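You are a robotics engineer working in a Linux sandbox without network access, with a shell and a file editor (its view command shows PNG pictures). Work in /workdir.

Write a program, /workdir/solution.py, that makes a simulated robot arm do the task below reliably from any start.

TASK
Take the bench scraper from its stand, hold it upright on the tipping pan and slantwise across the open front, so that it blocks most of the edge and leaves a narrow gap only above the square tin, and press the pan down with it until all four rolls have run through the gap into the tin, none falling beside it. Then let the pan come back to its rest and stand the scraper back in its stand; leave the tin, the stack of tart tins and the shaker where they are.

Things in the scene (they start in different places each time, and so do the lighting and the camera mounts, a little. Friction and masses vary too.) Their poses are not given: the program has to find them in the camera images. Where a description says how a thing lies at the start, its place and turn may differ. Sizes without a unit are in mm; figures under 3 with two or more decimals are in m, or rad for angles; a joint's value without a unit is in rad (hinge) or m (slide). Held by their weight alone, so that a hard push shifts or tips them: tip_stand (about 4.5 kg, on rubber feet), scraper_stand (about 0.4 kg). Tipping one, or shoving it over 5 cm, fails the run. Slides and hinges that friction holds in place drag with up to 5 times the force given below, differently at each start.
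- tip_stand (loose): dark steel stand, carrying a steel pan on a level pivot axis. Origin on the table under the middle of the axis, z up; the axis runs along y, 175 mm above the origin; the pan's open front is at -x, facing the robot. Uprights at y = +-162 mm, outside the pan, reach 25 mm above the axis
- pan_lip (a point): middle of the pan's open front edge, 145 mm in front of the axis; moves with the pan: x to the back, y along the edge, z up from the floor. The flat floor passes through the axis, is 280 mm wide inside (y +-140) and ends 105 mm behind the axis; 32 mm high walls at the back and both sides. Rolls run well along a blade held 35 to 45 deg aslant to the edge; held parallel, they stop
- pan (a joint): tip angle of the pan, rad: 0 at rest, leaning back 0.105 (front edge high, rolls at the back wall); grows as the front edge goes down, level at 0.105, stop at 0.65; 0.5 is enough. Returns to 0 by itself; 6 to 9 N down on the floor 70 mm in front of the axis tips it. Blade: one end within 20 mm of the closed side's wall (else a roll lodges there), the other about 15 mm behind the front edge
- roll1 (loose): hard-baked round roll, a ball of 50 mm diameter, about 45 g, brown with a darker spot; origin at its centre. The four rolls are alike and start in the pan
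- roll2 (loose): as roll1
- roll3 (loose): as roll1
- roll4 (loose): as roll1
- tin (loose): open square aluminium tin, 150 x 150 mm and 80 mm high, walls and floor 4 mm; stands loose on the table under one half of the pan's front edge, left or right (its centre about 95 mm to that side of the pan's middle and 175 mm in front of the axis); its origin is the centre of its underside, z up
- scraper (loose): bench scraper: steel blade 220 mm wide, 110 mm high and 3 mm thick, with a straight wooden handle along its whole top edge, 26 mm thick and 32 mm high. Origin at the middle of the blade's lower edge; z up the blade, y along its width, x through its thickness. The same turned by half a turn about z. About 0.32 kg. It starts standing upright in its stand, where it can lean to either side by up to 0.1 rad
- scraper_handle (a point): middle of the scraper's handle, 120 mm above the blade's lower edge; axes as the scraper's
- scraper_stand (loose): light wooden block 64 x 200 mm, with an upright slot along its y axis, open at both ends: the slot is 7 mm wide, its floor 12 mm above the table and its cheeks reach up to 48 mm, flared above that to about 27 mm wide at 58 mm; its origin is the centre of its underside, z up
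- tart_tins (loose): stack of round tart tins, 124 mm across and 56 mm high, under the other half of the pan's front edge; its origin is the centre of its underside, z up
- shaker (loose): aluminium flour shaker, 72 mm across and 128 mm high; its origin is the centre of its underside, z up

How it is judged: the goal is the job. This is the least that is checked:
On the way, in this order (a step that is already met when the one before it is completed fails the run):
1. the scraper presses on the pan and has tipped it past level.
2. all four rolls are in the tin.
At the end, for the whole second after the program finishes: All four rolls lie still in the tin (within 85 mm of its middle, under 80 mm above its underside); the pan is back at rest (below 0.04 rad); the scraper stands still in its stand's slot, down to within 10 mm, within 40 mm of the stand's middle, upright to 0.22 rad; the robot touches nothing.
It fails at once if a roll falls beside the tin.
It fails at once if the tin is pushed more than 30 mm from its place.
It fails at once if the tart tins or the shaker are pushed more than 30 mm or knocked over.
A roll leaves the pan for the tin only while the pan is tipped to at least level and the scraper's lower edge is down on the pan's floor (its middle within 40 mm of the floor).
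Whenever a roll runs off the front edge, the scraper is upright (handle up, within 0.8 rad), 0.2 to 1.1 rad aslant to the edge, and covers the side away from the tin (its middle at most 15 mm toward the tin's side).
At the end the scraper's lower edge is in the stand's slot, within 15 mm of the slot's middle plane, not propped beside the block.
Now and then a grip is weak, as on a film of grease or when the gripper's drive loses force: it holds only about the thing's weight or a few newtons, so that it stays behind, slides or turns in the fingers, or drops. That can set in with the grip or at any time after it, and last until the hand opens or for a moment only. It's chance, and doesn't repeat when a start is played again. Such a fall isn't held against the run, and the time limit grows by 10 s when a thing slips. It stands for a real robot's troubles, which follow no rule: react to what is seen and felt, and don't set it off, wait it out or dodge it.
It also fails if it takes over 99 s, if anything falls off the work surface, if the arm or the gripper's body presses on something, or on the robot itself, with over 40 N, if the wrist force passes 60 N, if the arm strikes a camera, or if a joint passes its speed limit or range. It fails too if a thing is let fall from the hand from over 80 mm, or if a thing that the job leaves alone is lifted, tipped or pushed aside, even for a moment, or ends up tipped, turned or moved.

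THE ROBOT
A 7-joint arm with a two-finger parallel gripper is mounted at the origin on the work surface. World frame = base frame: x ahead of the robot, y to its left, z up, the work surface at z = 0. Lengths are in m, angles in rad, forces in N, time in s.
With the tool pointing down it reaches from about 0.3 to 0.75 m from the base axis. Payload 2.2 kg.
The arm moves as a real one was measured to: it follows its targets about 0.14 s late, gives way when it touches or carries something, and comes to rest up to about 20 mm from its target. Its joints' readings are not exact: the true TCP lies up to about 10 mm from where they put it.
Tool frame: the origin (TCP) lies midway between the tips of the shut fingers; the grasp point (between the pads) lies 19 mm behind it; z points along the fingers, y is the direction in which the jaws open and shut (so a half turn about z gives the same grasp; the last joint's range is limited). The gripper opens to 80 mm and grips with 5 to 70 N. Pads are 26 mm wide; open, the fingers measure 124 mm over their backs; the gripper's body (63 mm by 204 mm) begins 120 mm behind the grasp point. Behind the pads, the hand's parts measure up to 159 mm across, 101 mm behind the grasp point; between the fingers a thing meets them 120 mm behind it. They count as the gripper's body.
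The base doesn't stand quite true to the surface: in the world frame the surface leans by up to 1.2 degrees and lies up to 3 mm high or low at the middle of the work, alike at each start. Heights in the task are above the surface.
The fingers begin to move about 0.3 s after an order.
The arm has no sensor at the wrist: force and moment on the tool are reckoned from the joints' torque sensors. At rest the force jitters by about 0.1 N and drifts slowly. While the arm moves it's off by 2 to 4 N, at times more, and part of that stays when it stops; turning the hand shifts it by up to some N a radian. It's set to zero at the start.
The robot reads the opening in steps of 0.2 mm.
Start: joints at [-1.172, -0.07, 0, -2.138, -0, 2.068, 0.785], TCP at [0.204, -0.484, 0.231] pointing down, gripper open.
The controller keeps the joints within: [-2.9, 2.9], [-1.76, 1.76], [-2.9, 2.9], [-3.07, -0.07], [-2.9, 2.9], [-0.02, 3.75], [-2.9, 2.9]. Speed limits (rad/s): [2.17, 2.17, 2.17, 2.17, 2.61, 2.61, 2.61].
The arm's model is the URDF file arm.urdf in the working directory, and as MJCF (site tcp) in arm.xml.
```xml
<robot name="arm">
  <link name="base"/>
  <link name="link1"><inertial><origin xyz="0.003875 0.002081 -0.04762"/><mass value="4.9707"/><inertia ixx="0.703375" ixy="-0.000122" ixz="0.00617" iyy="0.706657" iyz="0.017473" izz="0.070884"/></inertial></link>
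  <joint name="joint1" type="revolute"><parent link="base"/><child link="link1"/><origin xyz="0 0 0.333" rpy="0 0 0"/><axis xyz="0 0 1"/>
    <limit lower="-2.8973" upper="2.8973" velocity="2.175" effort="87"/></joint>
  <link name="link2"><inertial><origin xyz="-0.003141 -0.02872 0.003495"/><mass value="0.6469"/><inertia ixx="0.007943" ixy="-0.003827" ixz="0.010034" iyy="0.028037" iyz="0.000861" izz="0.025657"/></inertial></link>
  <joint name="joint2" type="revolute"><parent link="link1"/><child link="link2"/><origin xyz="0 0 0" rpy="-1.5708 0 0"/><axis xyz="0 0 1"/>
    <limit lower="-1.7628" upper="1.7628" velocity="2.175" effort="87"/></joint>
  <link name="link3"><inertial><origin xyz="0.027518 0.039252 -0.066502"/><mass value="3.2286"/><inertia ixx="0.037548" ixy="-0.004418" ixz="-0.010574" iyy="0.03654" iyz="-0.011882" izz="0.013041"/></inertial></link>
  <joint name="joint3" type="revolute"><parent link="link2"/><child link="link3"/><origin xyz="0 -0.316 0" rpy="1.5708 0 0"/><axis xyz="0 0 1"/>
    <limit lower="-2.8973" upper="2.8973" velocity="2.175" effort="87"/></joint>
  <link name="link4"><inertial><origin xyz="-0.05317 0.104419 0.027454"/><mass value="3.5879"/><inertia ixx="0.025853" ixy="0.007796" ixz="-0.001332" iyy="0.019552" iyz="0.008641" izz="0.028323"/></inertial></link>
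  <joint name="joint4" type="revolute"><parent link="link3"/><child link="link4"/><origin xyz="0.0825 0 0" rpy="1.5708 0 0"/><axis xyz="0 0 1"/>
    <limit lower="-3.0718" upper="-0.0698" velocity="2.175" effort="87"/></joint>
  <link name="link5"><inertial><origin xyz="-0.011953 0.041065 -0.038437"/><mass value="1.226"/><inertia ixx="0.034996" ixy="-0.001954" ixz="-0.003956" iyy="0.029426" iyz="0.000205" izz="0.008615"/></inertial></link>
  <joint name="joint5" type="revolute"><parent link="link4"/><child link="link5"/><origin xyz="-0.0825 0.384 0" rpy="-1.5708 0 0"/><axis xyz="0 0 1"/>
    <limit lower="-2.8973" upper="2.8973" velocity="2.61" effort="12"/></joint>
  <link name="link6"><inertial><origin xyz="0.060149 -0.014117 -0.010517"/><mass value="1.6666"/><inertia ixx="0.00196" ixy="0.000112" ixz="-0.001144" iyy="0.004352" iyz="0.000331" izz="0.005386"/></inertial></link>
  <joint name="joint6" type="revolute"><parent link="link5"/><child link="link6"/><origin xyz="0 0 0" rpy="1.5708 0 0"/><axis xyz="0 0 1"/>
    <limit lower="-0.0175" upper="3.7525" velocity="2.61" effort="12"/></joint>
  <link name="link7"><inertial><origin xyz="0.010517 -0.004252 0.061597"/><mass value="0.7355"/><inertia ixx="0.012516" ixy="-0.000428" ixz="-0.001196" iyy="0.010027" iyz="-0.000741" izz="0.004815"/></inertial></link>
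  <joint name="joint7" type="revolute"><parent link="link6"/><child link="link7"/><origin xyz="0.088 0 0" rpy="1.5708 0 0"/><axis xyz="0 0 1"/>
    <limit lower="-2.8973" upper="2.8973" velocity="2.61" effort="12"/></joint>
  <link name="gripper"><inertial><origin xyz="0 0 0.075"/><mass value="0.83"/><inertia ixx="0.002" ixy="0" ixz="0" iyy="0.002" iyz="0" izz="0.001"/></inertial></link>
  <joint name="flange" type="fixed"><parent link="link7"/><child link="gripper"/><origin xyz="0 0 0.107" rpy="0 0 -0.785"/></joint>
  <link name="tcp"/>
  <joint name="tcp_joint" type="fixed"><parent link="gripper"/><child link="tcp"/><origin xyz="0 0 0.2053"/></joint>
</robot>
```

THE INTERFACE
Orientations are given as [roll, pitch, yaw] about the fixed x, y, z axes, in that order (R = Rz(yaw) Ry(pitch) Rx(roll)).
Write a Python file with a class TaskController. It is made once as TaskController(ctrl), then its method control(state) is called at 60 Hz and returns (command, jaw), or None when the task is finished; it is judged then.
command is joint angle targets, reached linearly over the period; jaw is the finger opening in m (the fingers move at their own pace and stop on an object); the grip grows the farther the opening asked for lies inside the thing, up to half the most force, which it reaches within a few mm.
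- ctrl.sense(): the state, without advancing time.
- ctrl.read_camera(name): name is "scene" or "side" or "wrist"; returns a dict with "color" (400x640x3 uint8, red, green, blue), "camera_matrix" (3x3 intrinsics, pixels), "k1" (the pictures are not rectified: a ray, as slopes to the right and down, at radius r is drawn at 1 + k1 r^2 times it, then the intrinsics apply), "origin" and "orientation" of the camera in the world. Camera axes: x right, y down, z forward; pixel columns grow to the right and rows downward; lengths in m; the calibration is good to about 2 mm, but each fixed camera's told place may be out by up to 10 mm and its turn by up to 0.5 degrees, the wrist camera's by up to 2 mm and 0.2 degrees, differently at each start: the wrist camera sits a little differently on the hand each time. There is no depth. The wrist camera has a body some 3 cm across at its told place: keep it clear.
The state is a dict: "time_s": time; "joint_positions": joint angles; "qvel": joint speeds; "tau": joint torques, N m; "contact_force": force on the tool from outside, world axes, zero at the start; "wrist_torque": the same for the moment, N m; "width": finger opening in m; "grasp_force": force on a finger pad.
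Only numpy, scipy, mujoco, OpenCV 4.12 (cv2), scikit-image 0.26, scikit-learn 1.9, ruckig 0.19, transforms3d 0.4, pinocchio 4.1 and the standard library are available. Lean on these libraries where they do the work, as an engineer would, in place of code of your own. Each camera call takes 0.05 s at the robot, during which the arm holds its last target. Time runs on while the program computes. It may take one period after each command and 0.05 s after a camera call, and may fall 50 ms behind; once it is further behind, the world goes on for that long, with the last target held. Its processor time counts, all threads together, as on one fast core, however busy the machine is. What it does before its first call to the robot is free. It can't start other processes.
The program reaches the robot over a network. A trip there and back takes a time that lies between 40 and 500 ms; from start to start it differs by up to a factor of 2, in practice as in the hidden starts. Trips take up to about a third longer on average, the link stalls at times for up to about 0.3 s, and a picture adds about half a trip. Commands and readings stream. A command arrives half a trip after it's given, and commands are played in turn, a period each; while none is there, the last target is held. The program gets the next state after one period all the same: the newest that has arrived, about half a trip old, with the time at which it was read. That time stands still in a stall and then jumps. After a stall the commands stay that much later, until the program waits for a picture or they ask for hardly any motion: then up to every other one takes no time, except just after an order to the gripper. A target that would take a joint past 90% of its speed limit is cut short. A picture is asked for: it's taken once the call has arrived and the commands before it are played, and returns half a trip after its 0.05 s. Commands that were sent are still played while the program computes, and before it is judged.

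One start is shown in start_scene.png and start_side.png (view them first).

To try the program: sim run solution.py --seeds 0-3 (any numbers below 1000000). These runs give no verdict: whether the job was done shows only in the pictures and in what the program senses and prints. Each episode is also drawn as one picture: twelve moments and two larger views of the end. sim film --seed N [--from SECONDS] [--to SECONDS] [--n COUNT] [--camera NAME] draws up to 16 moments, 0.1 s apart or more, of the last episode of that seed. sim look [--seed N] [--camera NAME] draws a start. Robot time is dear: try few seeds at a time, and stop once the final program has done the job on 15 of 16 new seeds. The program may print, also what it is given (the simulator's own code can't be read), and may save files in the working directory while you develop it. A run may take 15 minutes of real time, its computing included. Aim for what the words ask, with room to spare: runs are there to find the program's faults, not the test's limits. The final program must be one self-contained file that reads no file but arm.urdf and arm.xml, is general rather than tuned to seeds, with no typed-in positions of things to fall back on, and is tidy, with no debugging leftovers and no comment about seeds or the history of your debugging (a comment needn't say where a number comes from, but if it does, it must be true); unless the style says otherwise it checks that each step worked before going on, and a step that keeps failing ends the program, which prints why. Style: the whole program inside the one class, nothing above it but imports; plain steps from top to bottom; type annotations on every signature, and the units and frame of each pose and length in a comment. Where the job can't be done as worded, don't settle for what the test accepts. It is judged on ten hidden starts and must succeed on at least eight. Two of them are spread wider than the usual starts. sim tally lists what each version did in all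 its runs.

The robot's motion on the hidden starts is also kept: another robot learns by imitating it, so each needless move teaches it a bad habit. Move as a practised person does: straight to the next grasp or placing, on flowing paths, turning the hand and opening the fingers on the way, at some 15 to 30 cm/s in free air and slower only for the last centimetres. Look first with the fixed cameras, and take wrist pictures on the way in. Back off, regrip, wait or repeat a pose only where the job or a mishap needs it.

View /workdir/start_scene.png

View /workdir/start_side.png

```bash
cd /workdir; ls -la; cat arm.xml; sim --help; sim run --help; sim film --help; sim look --help; nproc
```

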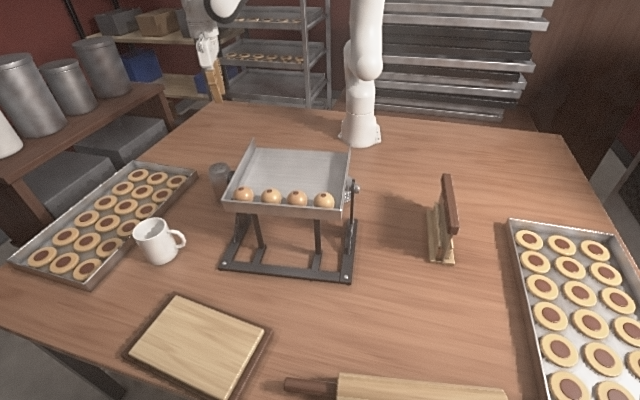

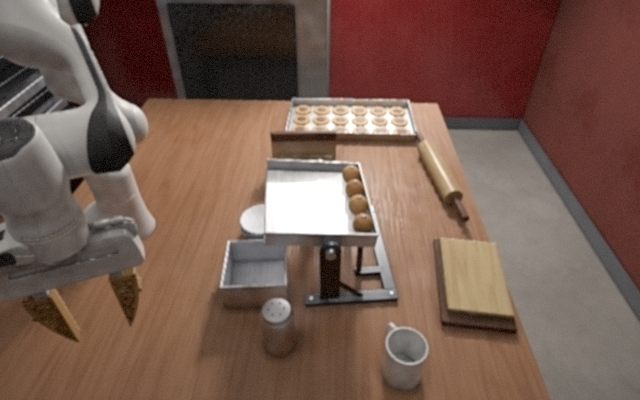

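```text
total 748
drwxr-xr-x  3 agent agent   4096 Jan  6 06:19 .
drwxr-xr-x 23 root  root    4096 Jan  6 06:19 ..
-rw-r--r--  1 agent agent   3568 Jan  1  1970 arm.urdf
-rw-r--r--  1 agent agent   2533 Jan  1  1970 arm.xml
drwxr-xr-x  2 agent agent   4096 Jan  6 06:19 pics
-rw-r--r--  1 agent agent 385542 Jan  1  1970 start_scene.png
-rw-r--r--  1 agent agent 356048 Jan  1  1970 start_side.png
<mujoco model="arm">
  <compiler angle="radian" eulerseq="XYZ"/>
  <worldbody>
    <body name="link1" pos="0 0 0.333" euler="0 0 0">
      <joint name="joint1" axis="0 0 1" range="-2.8973 2.8973" armature="0.258"/>
      <inertial pos="0.003875 0.002081 -0.04762" mass="4.9707" fullinertia="0.703375 0.706657 0.070884 -0.000122 0.00617 0.017473"/>
      <body name="link2" pos="0 0 0" euler="-1.5708 0 0">
        <joint name="joint2" axis="0 0 1" range="-1.7628 1.7628" armature="0.307"/>
        <inertial pos="-0.003141 -0.02872 0.003495" mass="0.6469" fullinertia="0.007943 0.028037 0.025657 -0.003827 0.010034 0.000861"/>
        <body name="link3" pos="0 -0.316 0" euler="1.5708 0 0">
          <joint name="joint3" axis="0 0 1" range="-2.8973 2.8973" armature="0.185"/>
          <inertial pos="0.027518 0.039252 -0.066502" mass="3.2286" fullinertia="0.037548 0.03654 0.013041 -0.004418 -0.010574 -0.011882"/>
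          <body name="link4" pos="0.0825 0 0" euler="1.5708 0 0">
            <joint name="joint4" axis="0 0 1" range="-3.0718 -0.0698" armature="0.19"/>
            <inertial pos="-0.05317 0.104419 0.027454" mass="3.5879" fullinertia="0.025853 0.019552 0.028323 0.007796 -0.001332 0.008641"/>
            <body name="link5" pos="-0.0825 0.384 0" euler="-1.5708 0 0">
              <joint name="joint5" axis="0 0 1" range="-2.8973 2.8973" armature="0.03"/>
              <inertial pos="-0.011953 0.041065 -0.038437" mass="1.226" fullinertia="0.034996 0.029426 0.008615 -0.001954 -0.003956 0.000205"/>
              <body name="link6" pos="0 0 0" euler="1.5708 0 0">
                <joint name="joint6" axis="0 0 1" range="-0.0175 3.7525" armature="0.056"/>
                <inertial pos="0.060149 -0.014117 -0.010517" mass="1.6666" fullinertia="0.00196 0.004352 0.005386 0.000112 -0.001144 0.000331"/>
                <body name="link7" pos="0.088 0 0" euler="1.5708 0 0">
                  <joint name="joint7" axis="0 0 1" range="-2.8973 2.8973" armature="0.037"/>
                  <inertial pos="0.010517 -0.004252 0.061597" mass="0.7355" fullinertia="0.012516 0.010027 0.004815 -0.000428 -0.001196 -0.000741"/>
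                  <body name="gripper" pos="0 0 0.107" euler="0 0 -0.785">
                    <inertial pos="0 0 0.075" mass="0.83" diaginertia="0.002 0.002 0.001"/>
                    <site name="tcp" pos="0 0 0.2053"/>
                  </body>
                </body>
              </body>
            </body>
          </body>
        </body>
      </body>
    </body>
  </worldbody>
</mujoco>usage: sim [-h] {run,look,film,tally} ...

positional arguments:
  {run,look,film,tally}

options:
  -h, --help            show this help message and exit
usage: sim run [-h] [--seeds SEEDS] [--film] program

positional arguments:
  program

options:
  -h, --help     show this help message and exit
  --seeds SEEDS
  --film
usage: sim film [-h] [--seed SEED] [--from START] [--to STOP] [--n N]
                [--camera CAMERA]

options:
  -h, --help       show this help message and exit
  --seed SEED
  --from START
  --to STOP
  --n N
  --camera CAMERA
usage: sim look [-h] [--seed SEED] [--camera CAMERA]

options:
  -h, --help       show this help message and exit
  --seed SEED
  --camera CAMERA
4
```

```bash
cd /workdir; for s in 0 1 2; do sim look --seed $s; done; sim look --seed 0 --camera wrist; ls -la pics; sim tally; python -c "import matplotlib; print(matplotlib.__version__)"
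```

```text
picture: /workdir/pics/look_1.png
picture: /workdir/pics/look_2.png
picture: /workdir/pics/look_3.png
picture: /workdir/pics/look_4.png
total 1500
drwxr-xr-x 2 agent agent   4096 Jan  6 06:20 .
drwxr-xr-x 3 agent agent   4096 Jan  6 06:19 ..
-rw-r--r-- 1 agent agent 394312 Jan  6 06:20 look_1.png
-rw-r--r-- 1 agent agent 399352 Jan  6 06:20 look_2.png
-rw-r--r-- 1 agent agent 401841 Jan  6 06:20 look_3.png
-rw-r--r-- 1 agent agent 322068 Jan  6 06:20 look_4.png
no runs yet
Traceback (most recent call last):
  File "<string>", line 1, in <module>
    import matplotlib; print(matplotlib.__version__)
    ^^^^^^^^^^^^^^^^^
ModuleNotFoundError: No module named 'matplotlib'
```

View /workdir/pics/look_1.png

View /workdir/pics/look_2.png

View /workdir/pics/look_3.png

View /workdir/pics/look_4.png

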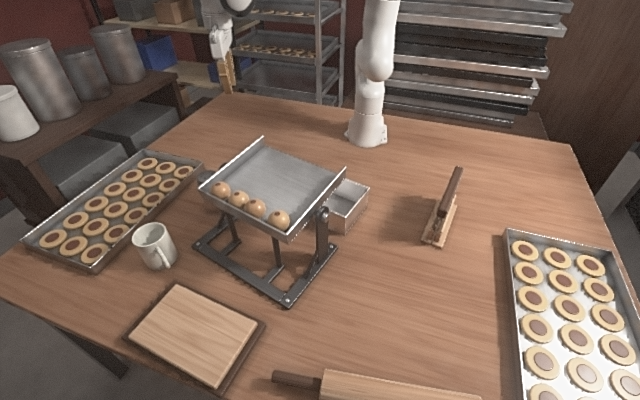

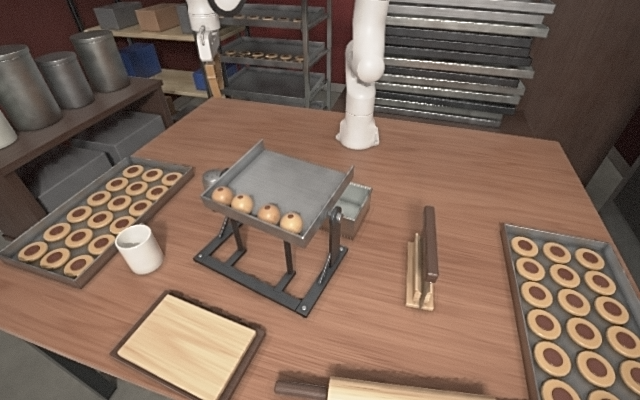

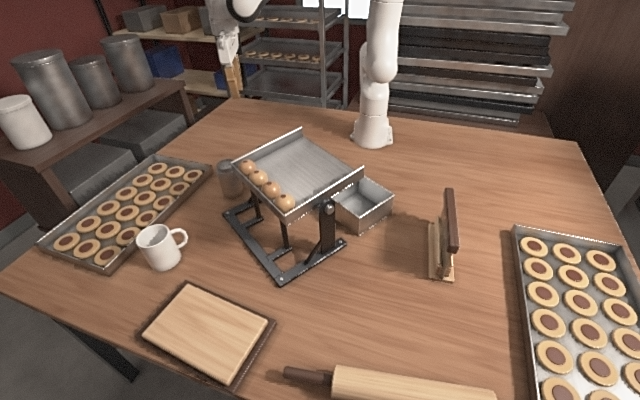

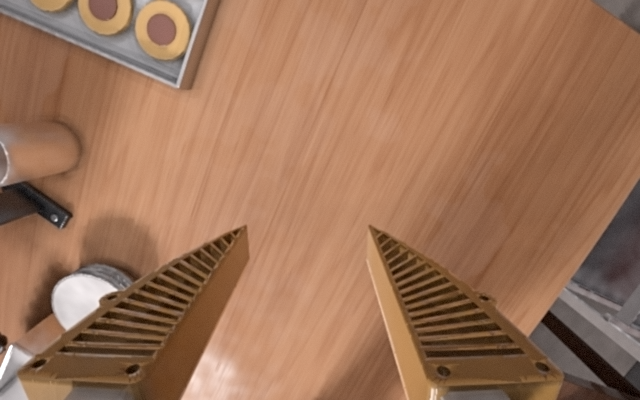

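```bash
cd /workdir; mkdir -p data dev; cat > dev/cap0.py <<'E'
import numpy as np, pickle, time, os, mujoco
class TaskController:
    def __init__(s, ctrl):
        s.c=ctrl
        m=mujoco.MjModel.from_xml_path('arm.xml'); d=mujoco.MjData(m)
        st=ctrl.sense(); print(st)
        out={}
        for n in ['scene','side','wrist']:
            out[n]=ctrl.read_camera(n); print(n,{k:v for k,v in out[n].items() if k!='color'}, ctrl.sense()['time_s'])
        out['st']=st
        d.qpos[:]=st['joint_positions']; mujoco.mj_kinematics(m,d)
        print(d.site_xpos[0], d.site_xmat[0])
        i=len([f for f in os.listdir('data') if f.startswith('c0')])
        pickle.dump(out,open(f'data/c0_{i}.pkl','wb'))
    def control(s, st): return None
E
sim run dev/cap0.py --seeds 0
```

```text
seed 0: ran (2.05 s)
  peaks (forces smoothed over 0.04 s; joint_speed as a share of its limit): {'wrist_N': 0.04, 'joint_speed': 0.0}
  printed:
    {'time_s': 0.0, 'joint_positions': array([-1.17201215e+00, -6.87785216e-02,  2.34347080e-05, -2.13790257e+00,
           -1.12986088e-07,  2.06779214e+00,  7.85023260e-01]), 'qvel': array([-9.12457900e-04, -4.69865800e-04, -5.30116489e-04,  9.77441590e-05,
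            6.02999294e-04,  2.27537991e-03, -1.71099433e-04]), 'tau': array([  0.16519335, -27.64542194,   0.10612681,  22.8774566 ,
             0.55835769,   2.47267297,  -0.07047044]), 'contact_force': array([0., 0., 0.]), 'wrist_torque': array([-0.00425549, -0.00275261, -0.00640093]), 'grasp_force': 0.0, 'width': 0.080456}
    scene {'camera_matrix': array([[314.00454263,   0.        , 326.49494078],
           [  0.        , 314.00454263, 198.06029412],
           [  0.        ,   0.        ,   1.        ]]), 'k1': -0.03654559797083186, 'origin': array([1.17055769, 0.20625461, 0.70547996]), 'orientation': array([-2.29189125, -0.01635726,  1.88960635])} 0.1833
    side {'camera_matrix': array([[427.8408258 ,   0.        , 319.57329142],
           [  0.        , 427.8408258 , 192.10529472],
           [  0.        ,   0.        ,   1.        ]]), 'k1': 0.006377529587505462, 'origin': array([ 0.58952019, -0.90339573,  0.82437885]), 'orientation': array([-2.22888269,  0.0038335 ,  0.03479135])} 0.4167
    wrist {'camera_matrix': array([[298.32579269,   0.        , 324.03608089],
           [  0.        , 298.32579269, 198.51538583],
           [  0.        ,   0.        ,   1.        ]]), 'k1': -0.05316398206737886, 'origin': array([ 0.22600567, -0.56576536,  0.41540749]), 'orientation': array([ 2.85977621e+00,  1.01799028e-03, -2.74227996e+00])} 0.675
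    [ 0.20383366 -0.4837092   0.2304367 ] [ 3.88298492e-01 -9.21533515e-01 -5.12026690e-04 -9.21532695e-01
     -3.88298829e-01  1.22956340e-03 -1.33190325e-03 -5.58827810e-06
     -9.99999113e-01]
1 run
```

```bash
cd /workdir; sed -i 's/; print(st)//; s/; print(n,{k.*$//; /print(d.site/d' dev/cap0.py; sim run dev/cap0.py --seeds 1-11 | grep seed; cat > dev/mont.py <<'E'
import pickle,cv2,numpy as np,sys
D=[pickle.load(open(f'data/c0_{i}.pkl','rb')) for i in range(12)]
for n in ['scene','side']:
    ims=[d[n]['color'][:,:,::-1] for d in D]
    cv2.imwrite(f'pics/m_{n}.png',np.vstack([np.hstack(ims[i:i+3]) for i in range(0,12,3)]))
    for d in D: print(n,d[n]['origin'].round(3),d[n]['orientation'].round(3),d[n]['camera_matrix'][0,0].round(1),round(d[n]['k1'],3))
E
python dev/mont.py; ls data pics
```

```text
seed 1: ran (2.42 s)
seed 2: ran (2.26 s)
seed 3: ran (2.06 s)
seed 4: ran (2.28 s)
seed 5: ran (2.56 s)
seed 6: ran (2.06 s)
seed 7: ran (2.02 s)
seed 8: ran (2.0 s)
seed 9: ran (2.35 s)
seed 10: ran (2.07 s)
seed 11: ran (2.01 s)
scene [1.171 0.206 0.705] [-2.292 -0.016  1.89 ] 314.0 -0.037
scene [1.188 0.216 0.687] [-2.279  0.008  1.896] 314.0 -0.037
scene [1.175 0.186 0.663] [-2.271 -0.015  1.846] 314.0 -0.037
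scene [1.189 0.201 0.689] [-2.284e+00  2.000e-03  1.883e+00] 314.0 -0.037
scene [1.186 0.225 0.692] [-2.254  0.     1.869] 314.0 -0.037
scene [1.173 0.204 0.697] [-2.291 -0.008  1.868] 314.0 -0.037
scene [1.179 0.197 0.69 ] [-2.28  -0.022  1.903] 314.0 -0.037
scene [1.206 0.208 0.663] [-2.221  0.012  1.875] 314.0 -0.037
scene [1.163 0.193 0.664] [-2.27   0.012  1.869] 314.0 -0.037
scene [1.174 0.215 0.689] [-2.306 -0.009  1.891] 314.0 -0.037
scene [1.175 0.216 0.676] [-2.263 -0.013  1.893] 314.0 -0.037
scene [1.164 0.224 0.688] [-2.273 -0.007  1.91 ] 314.0 -0.037
side [ 0.59  -0.903  0.824] [-2.229  0.004  0.035] 427.8 0.006
side [ 0.587 -0.883  0.862] [-2.268 -0.006  0.023] 427.8 0.006
side [ 0.589 -0.89   0.839] [-2.244  0.032  0.011] 427.8 0.006
side [ 0.569 -0.876  0.827] [-2.244e+00 -1.000e-03  2.600e-02] 427.8 0.006
side [ 0.605 -0.918  0.854] [-2.237  0.009  0.078] 427.8 0.006
side [ 0.588 -0.899  0.841] [-2.226 -0.02   0.064] 427.8 0.006
side [ 0.57  -0.893  0.847] [-2.229  0.027  0.008] 427.8 0.006
side [ 0.603 -0.904  0.866] [-2.245  0.012  0.043] 427.8 0.006
side [ 0.57  -0.906  0.847] [-2.242  0.032  0.016] 427.8 0.006
side [ 0.607 -0.881  0.866] [-2.25  -0.011  0.064] 427.8 0.006
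side [ 0.602 -0.886  0.846] [-2.243 -0.008  0.056] 427.8 0.006
side [ 0.598 -0.906  0.871] [-2.243  0.01   0.064] 427.8 0.006
data:
c0_0.pkl
c0_1.pkl
c0_10.pkl
c0_11.pkl
c0_2.pkl
c0_3.pkl
c0_4.pkl
c0_5.pkl
c0_6.pkl
c0_7.pkl
c0_8.pkl
c0_9.pkl

pics:
look_1.png
look_2.png
look_3.png
look_4.png
m_scene.png
m_side.png
```

View /workdir/pics/m_scene.png

View /workdir/pics/m_side.png

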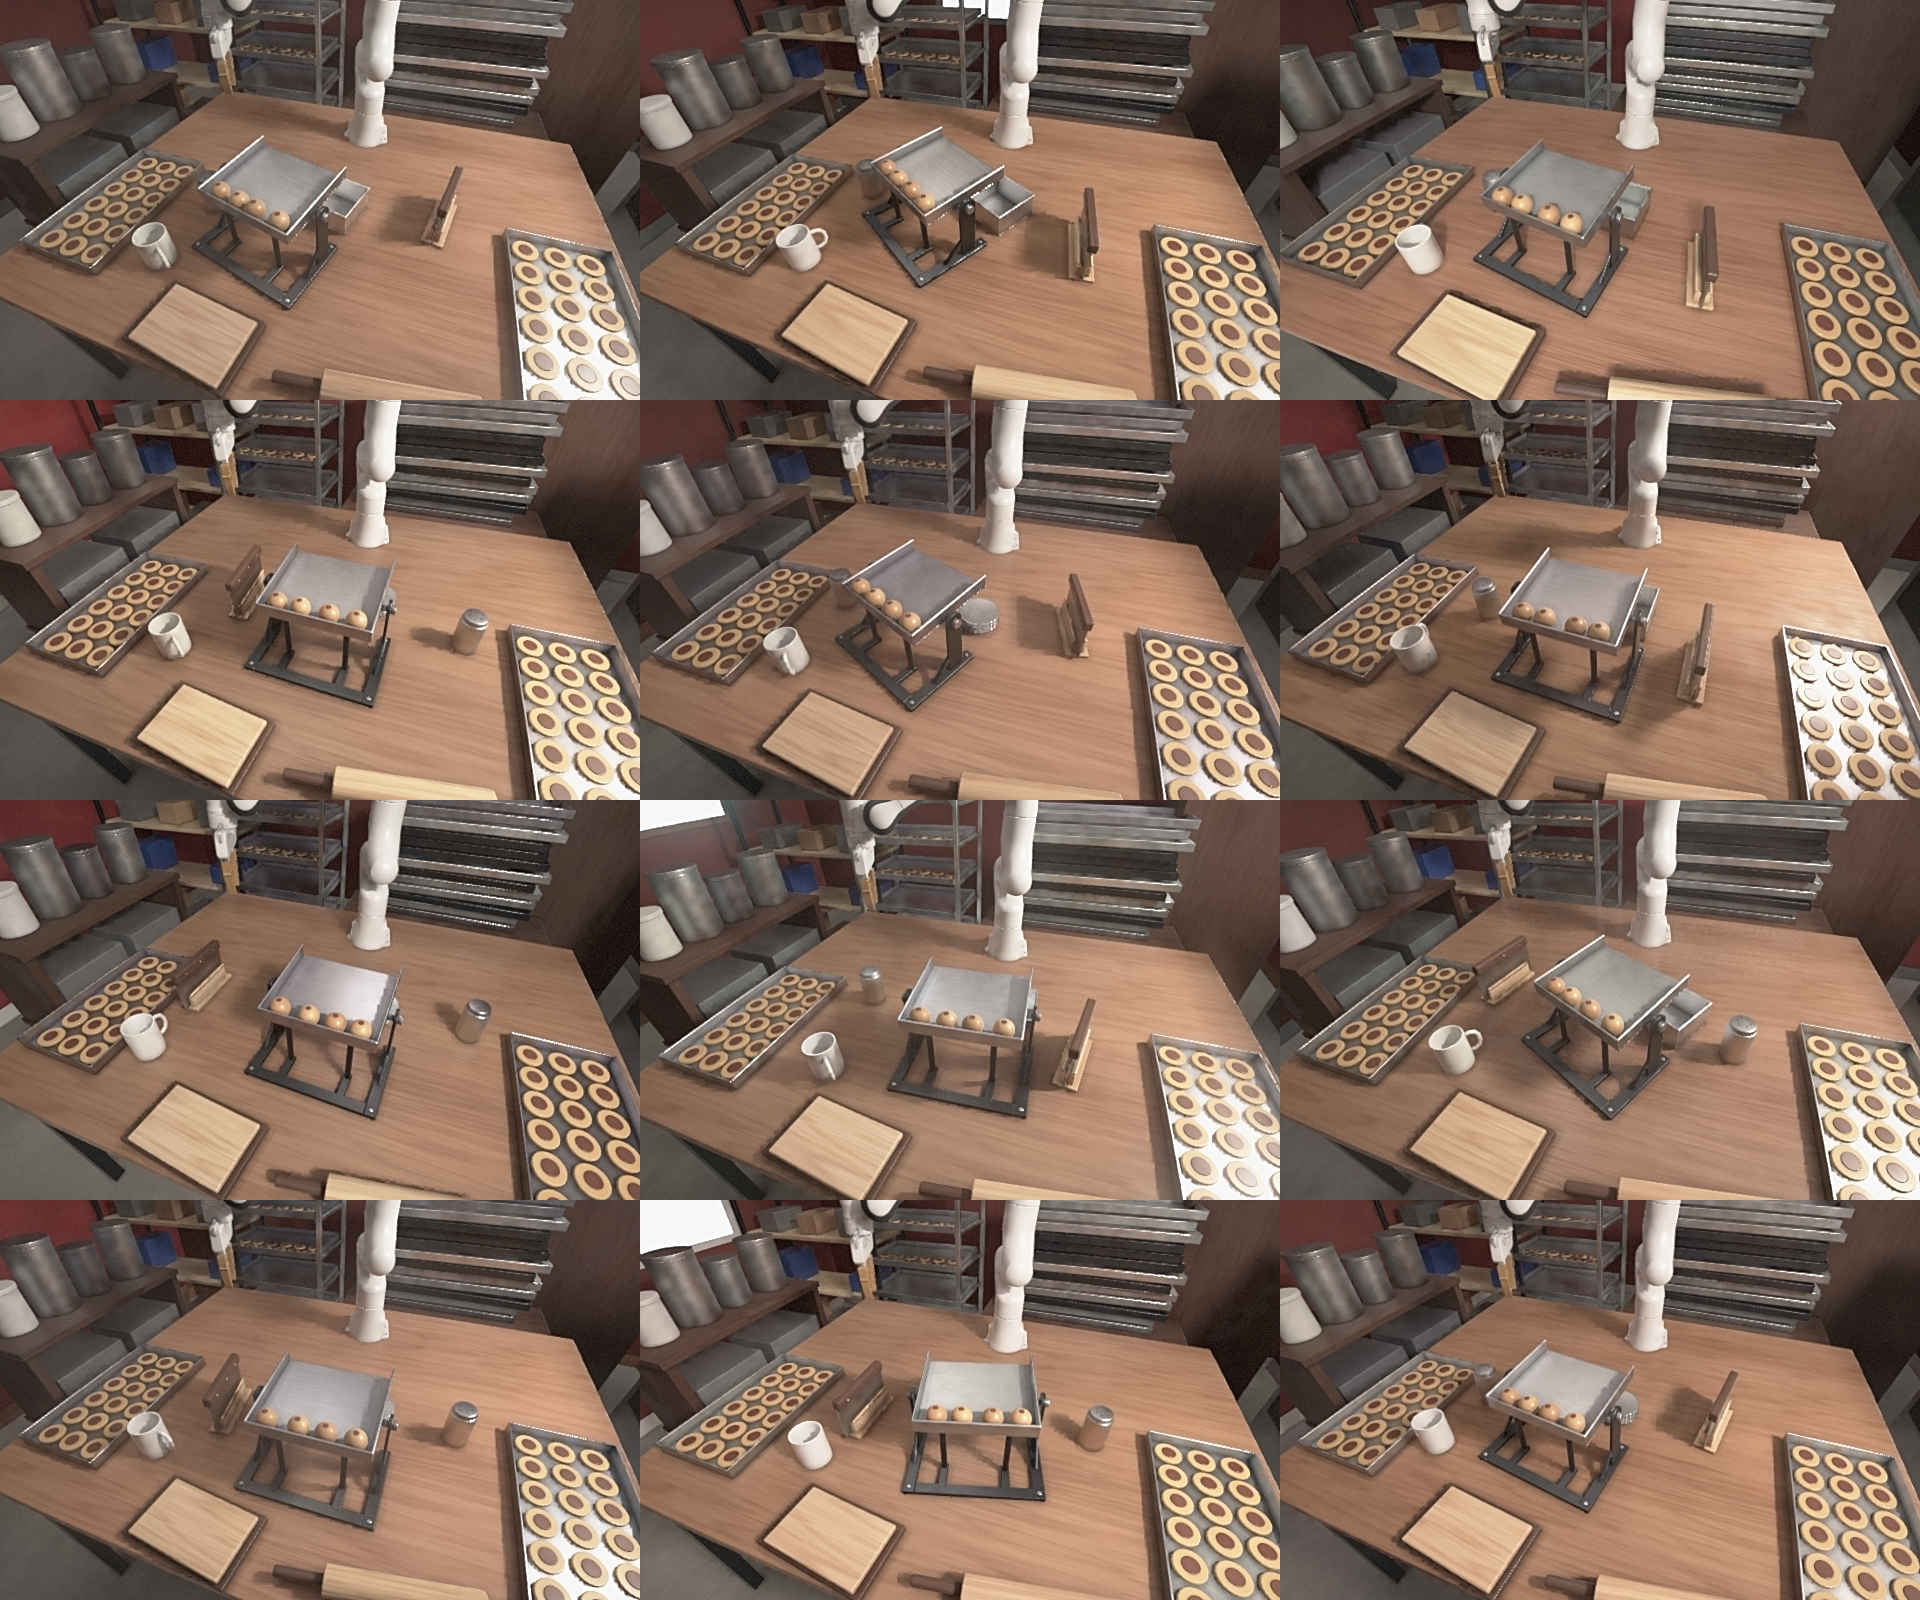

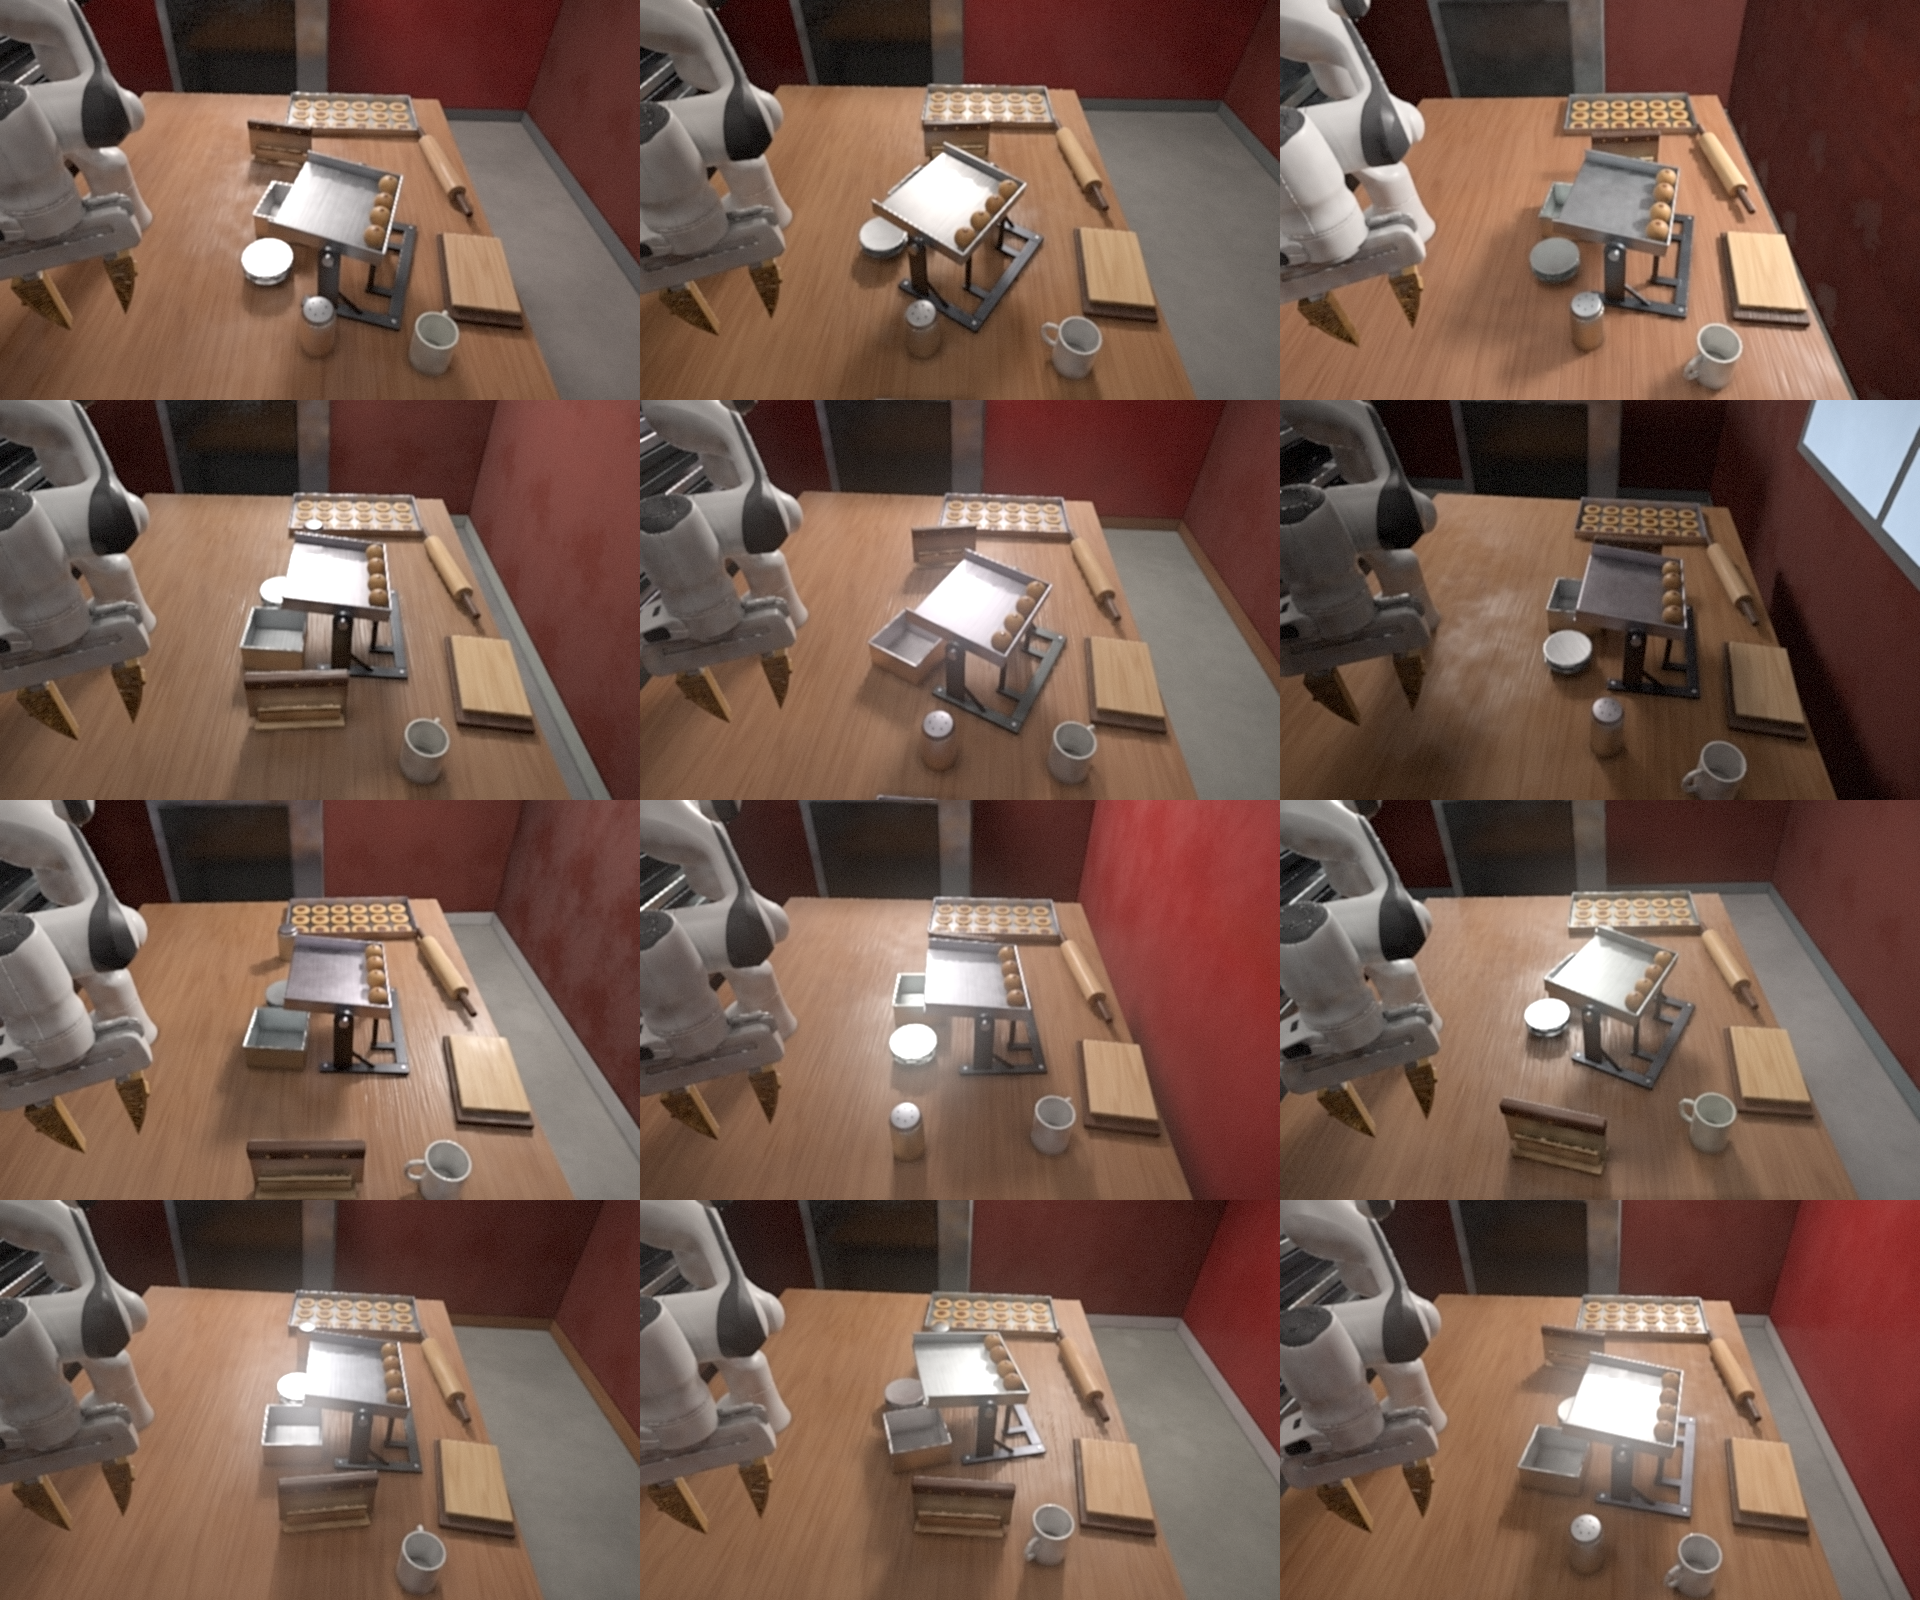

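```bash
cd /workdir; cat > dev/zoom.py <<'E'
import pickle,cv2,numpy as np,sys
D=[pickle.load(open(f'data/c0_{i}.pkl','rb')) for i in range(12)]
def z(i,n,x,y,w=240,h=200): return cv2.resize(D[i][n]['color'][y:y+h,x:x+w,::-1],None,fx=4,fy=4,interpolation=cv2.INTER_CUBIC)
cv2.imwrite('pics/z.png',np.vstack([np.hstack([z(2,'scene',220,130),z(6,'scene',160,120)]),np.hstack([z(3,'side',210,130),z(8,'side',200,180)])]))
E
python dev/zoom.py
```

View /workdir/pics/z.png

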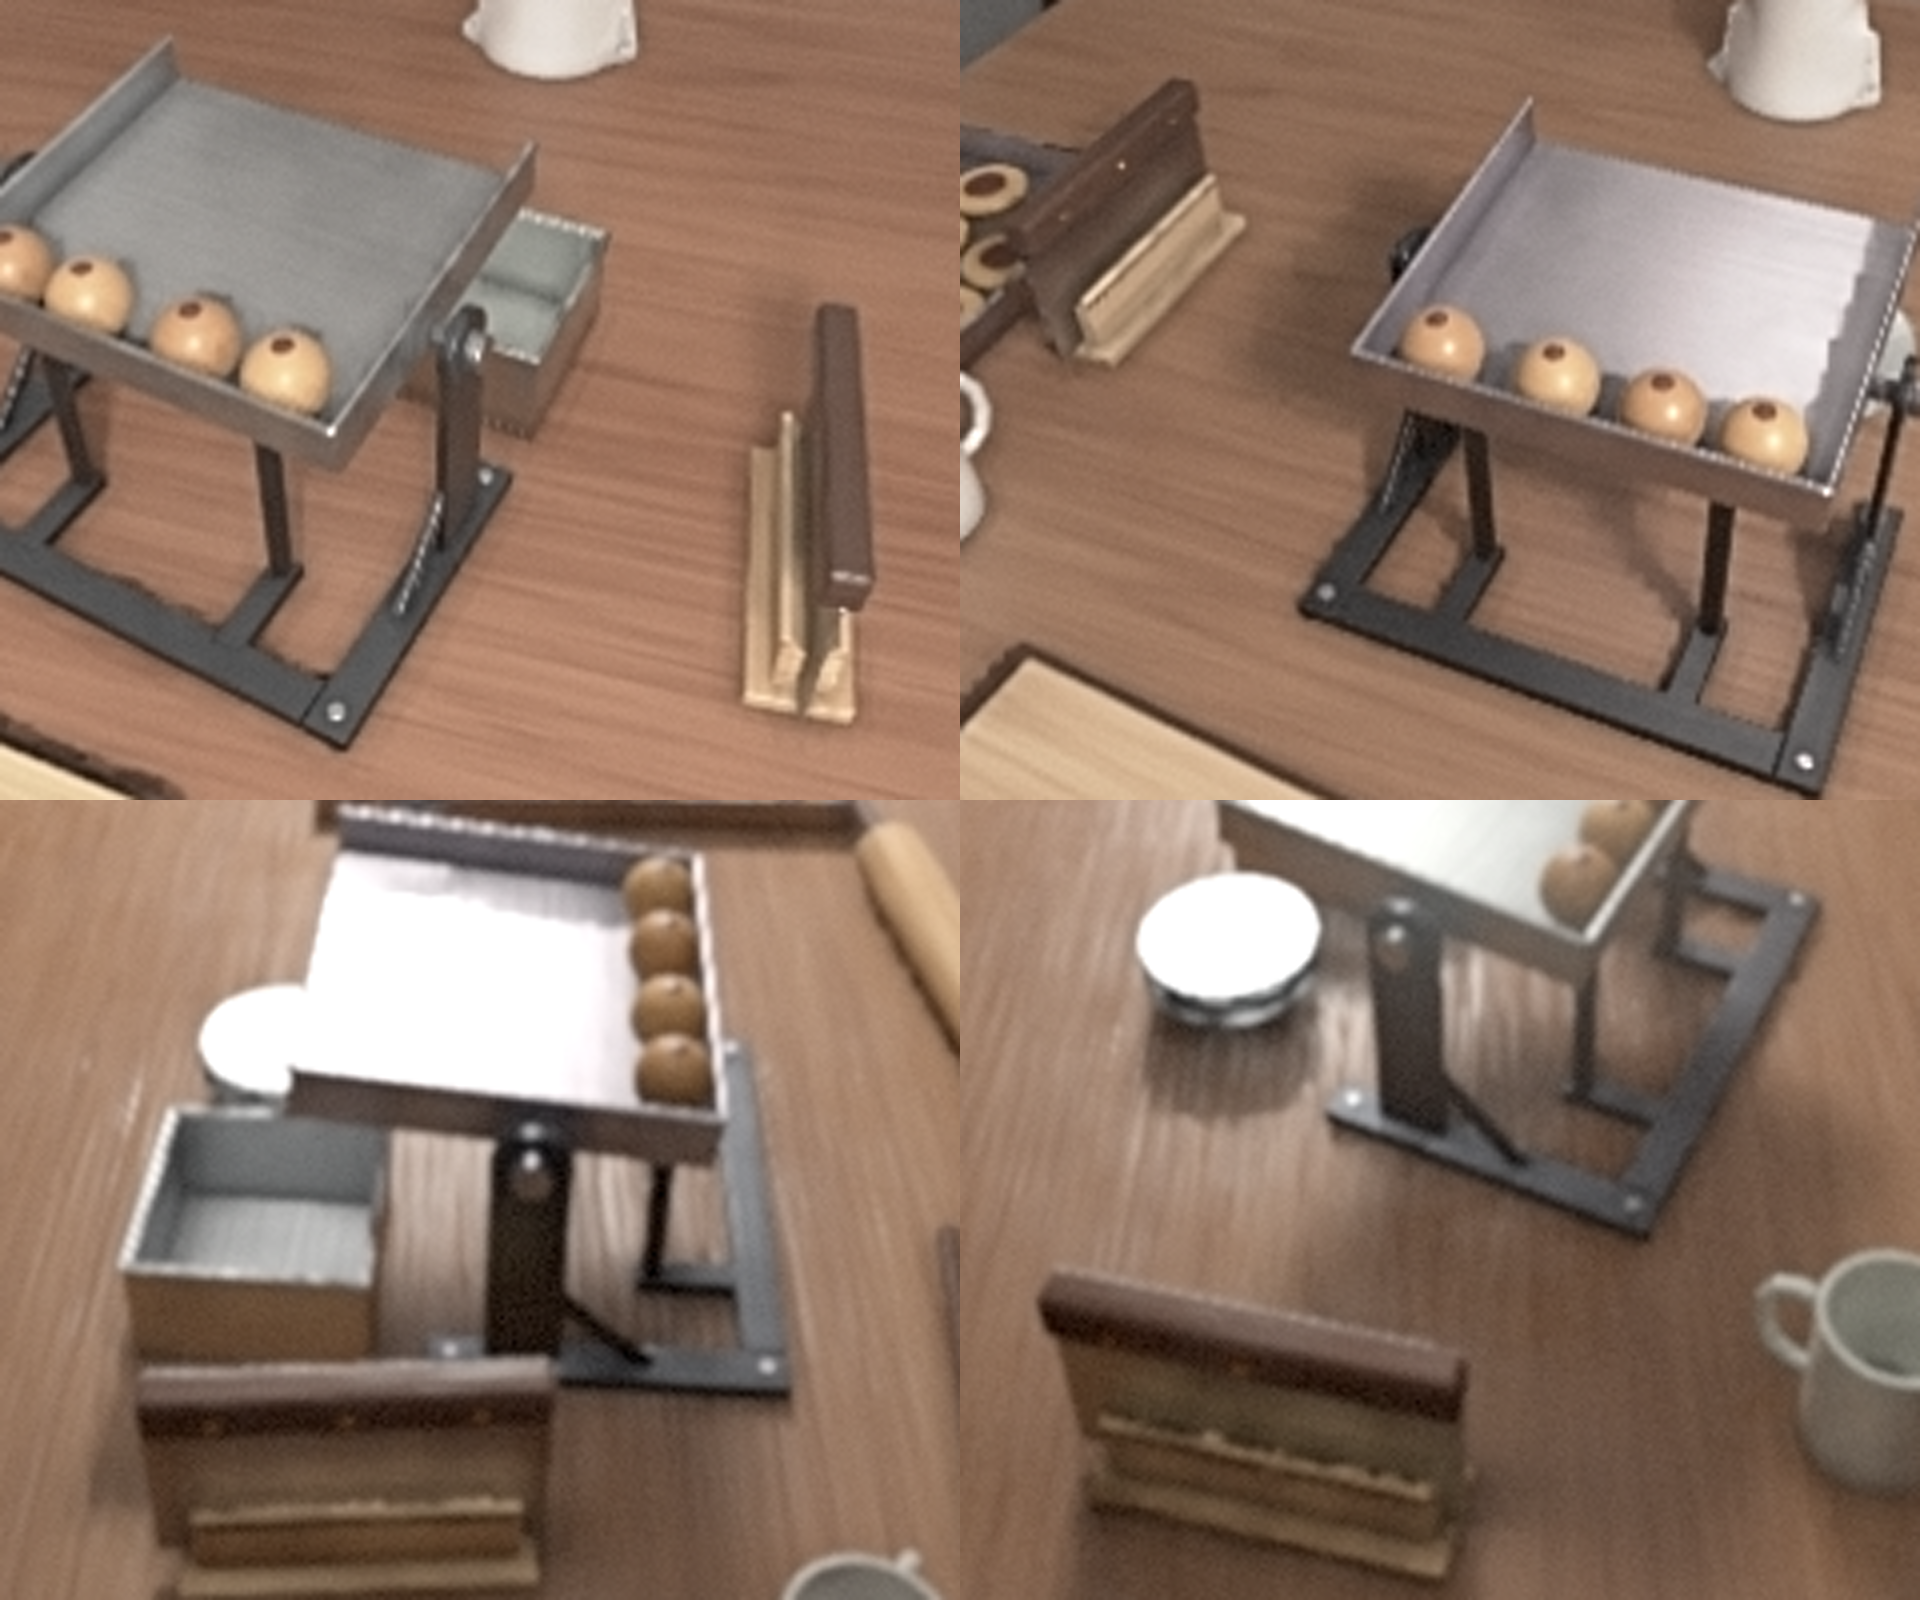

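```bash
cd /workdir; cat > dev/cap1.py <<'E'
import numpy as np, pickle, time, os, mujoco
from scipy.spatial.transform import Rotation as Ro
class TaskController:
    def __init__(s, ctrl):
        s.c=ctrl
        s.m=mujoco.MjModel.from_xml_path('arm.xml'); s.d=mujoco.MjData(s.m)
        s.st=ctrl.sense(); s.q=s.st['joint_positions'].copy(); s.g=s.run(); s.log=[]; s.pics=[]
    def fk(s,q):
        s.d.qpos[:]=q; mujoco.mj_kinematics(s.m,s.d); mujoco.mj_comPos(s.m,s.d)
        return s.d.site_xpos[0].copy(), s.d.site_xmat[0].reshape(3,3).copy()
    def ik(s,p,R,q):
        q=q.copy(); J=np.zeros((6,7))
        for i in range(50):
            a,B=s.fk(q); e=np.r_[p-a,Ro.from_matrix(R@B.T).as_rotvec()]
            mujoco.mj_jacSite(s.m,s.d,J[:3],J[3:],0); J[:,2]=0
            q+=np.linalg.solve(J.T@J+1e-3*np.eye(7),J.T@e)*.5
        return q
    def go(s,p,yaw,T):
        q1=s.ik(np.array(p),Ro.from_euler('xyz',[np.pi,0,yaw]).as_matrix(),s.q); q0=s.q; n=int(T*60)
        for i in range(1,n+1):
            u=i/n; s.q=q0+(q1-q0)*(10*u**3-15*u**4+6*u**5); yield
        for i in range(40): yield
        w=s.c.read_camera('wrist'); st=s.c.sense(); s.pics.append((w,st))
        a,B=s.fk(st['joint_positions'])
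        print((a-p).round(4),(st['joint_positions']-s.q).round(4),'mount',(B.T@(w['origin']-a)).round(4),Ro.from_matrix(B.T@Ro.from_euler('xyz',w['orientation']).as_matrix()).as_rotvec().round(4),st['contact_force'].round(1))
    def run(s):
        out={n:s.c.read_camera(n) for n in ['scene','side']}
        yield from s.go([.48,-.33,.27],0,2)
        yield from s.go([.56,-.03,.36],.8,2)
        yield from s.go([.56,.03,.36],-.8,2)
        yield from s.go([.50,.33,.27],0,2.2)
        out['pics']=s.pics; out['log']=s.log
        i=len([f for f in os.listdir('data') if f.startswith('c1')])
        pickle.dump(out,open(f'data/c1_{i}.pkl','wb'))
    def control(s, st):
        s.st=st
        try: next(s.g)
        except StopIteration: return None
        s.log.append((s.q.copy(),st))
        return s.q,0.08
E
sim run dev/cap1.py --seeds 2-3; python - <<'E'
import pickle,cv2,numpy as np
D=[pickle.load(open(f'data/c1_{i}.pkl','rb')) for i in range(2)]
ims=[w['color'][:,:,::-1] for d in D for w,_ in d['pics']]
cv2.imwrite('pics/z.png',np.vstack([np.hstack(ims[i:i+2]) for i in range(0,8,2)]))
E
```

View /workdir/pics/z.png

```text
seed 2: ran (14.05 s)
  peaks (forces smoothed over 0.04 s; joint_speed as a share of its limit): {'wrist_N': 0.85, 'joint_speed': 0.6}
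  printed:
    [-0.0011  0.0024 -0.0042] [-0.0052 -0.0127  0.0074 -0.029  -0.      0.025   0.014 ] mount [ 0.084   0.0114 -0.1851] [-0.2194 -0.2208  1.5589] [0.2 0.8 0.2]
    [ 0.0052  0.0001 -0.0088] [-0.0075  0.0139  0.0081 -0.006   0.      0.0212  0.0131] mount [ 0.084   0.0114 -0.1851] [-0.2194 -0.2208  1.559 ] [-1.5  1.4  0.7]
    [ 0.0048 -0.0023 -0.0089] [-0.0127  0.0139  0.0081 -0.0059  0.      0.0197 -0.0212] mount [ 0.084   0.0114 -0.1851] [-0.2194 -0.2209  1.5589] [ 0.9 -1.6 -0.6]
    [-0.0022 -0.0024 -0.0003] [-0.0094  0.0025  0.0081  0.0054  0.     -0.0158  0.0118] mount [ 0.084   0.0114 -0.1851] [-0.2195 -0.2209  1.5589] [1.2 0.6 0.7]
seed 3: ran (13.75 s)
  peaks (forces smoothed over 0.04 s; joint_speed as a share of its limit): {'wrist_N': 1.06, 'joint_speed': 0.57}
  printed:
    [-0.0011  0.0024 -0.0042] [-0.0053 -0.0128  0.0076 -0.029   0.      0.025   0.014 ] mount [ 0.084   0.0114 -0.1851] [-0.2194 -0.2209  1.5589] [-2.7 -1.1 -1.7]
    [ 0.0052 -0.     -0.0088] [-0.0077  0.0139  0.0082 -0.006   0.      0.0213  0.0131] mount [ 0.084   0.0114 -0.1851] [-0.2194 -0.2209  1.5589] [-1.5 -1.7 -1.4]
    [ 0.0048 -0.0023 -0.009 ] [-0.0127  0.0139  0.0082 -0.006   0.      0.0197 -0.0212] mount [ 0.084   0.0114 -0.1851] [-0.2194 -0.2209  1.5589] [-0.8 -0.9 -2.1]
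    [-0.002  -0.0029 -0.    ] [-0.0104  0.0018  0.0082  0.0051  0.     -0.016   0.0112] mount [ 0.084   0.0114 -0.1851] [-0.2194 -0.2209  1.5589] [-2.2 -0.7 -1.9]
seed 2 drawn, picture: /workdir/pics/film_14_2.png
seed 3 drawn, picture: /workdir/pics/film_14_3.png
2 run
```

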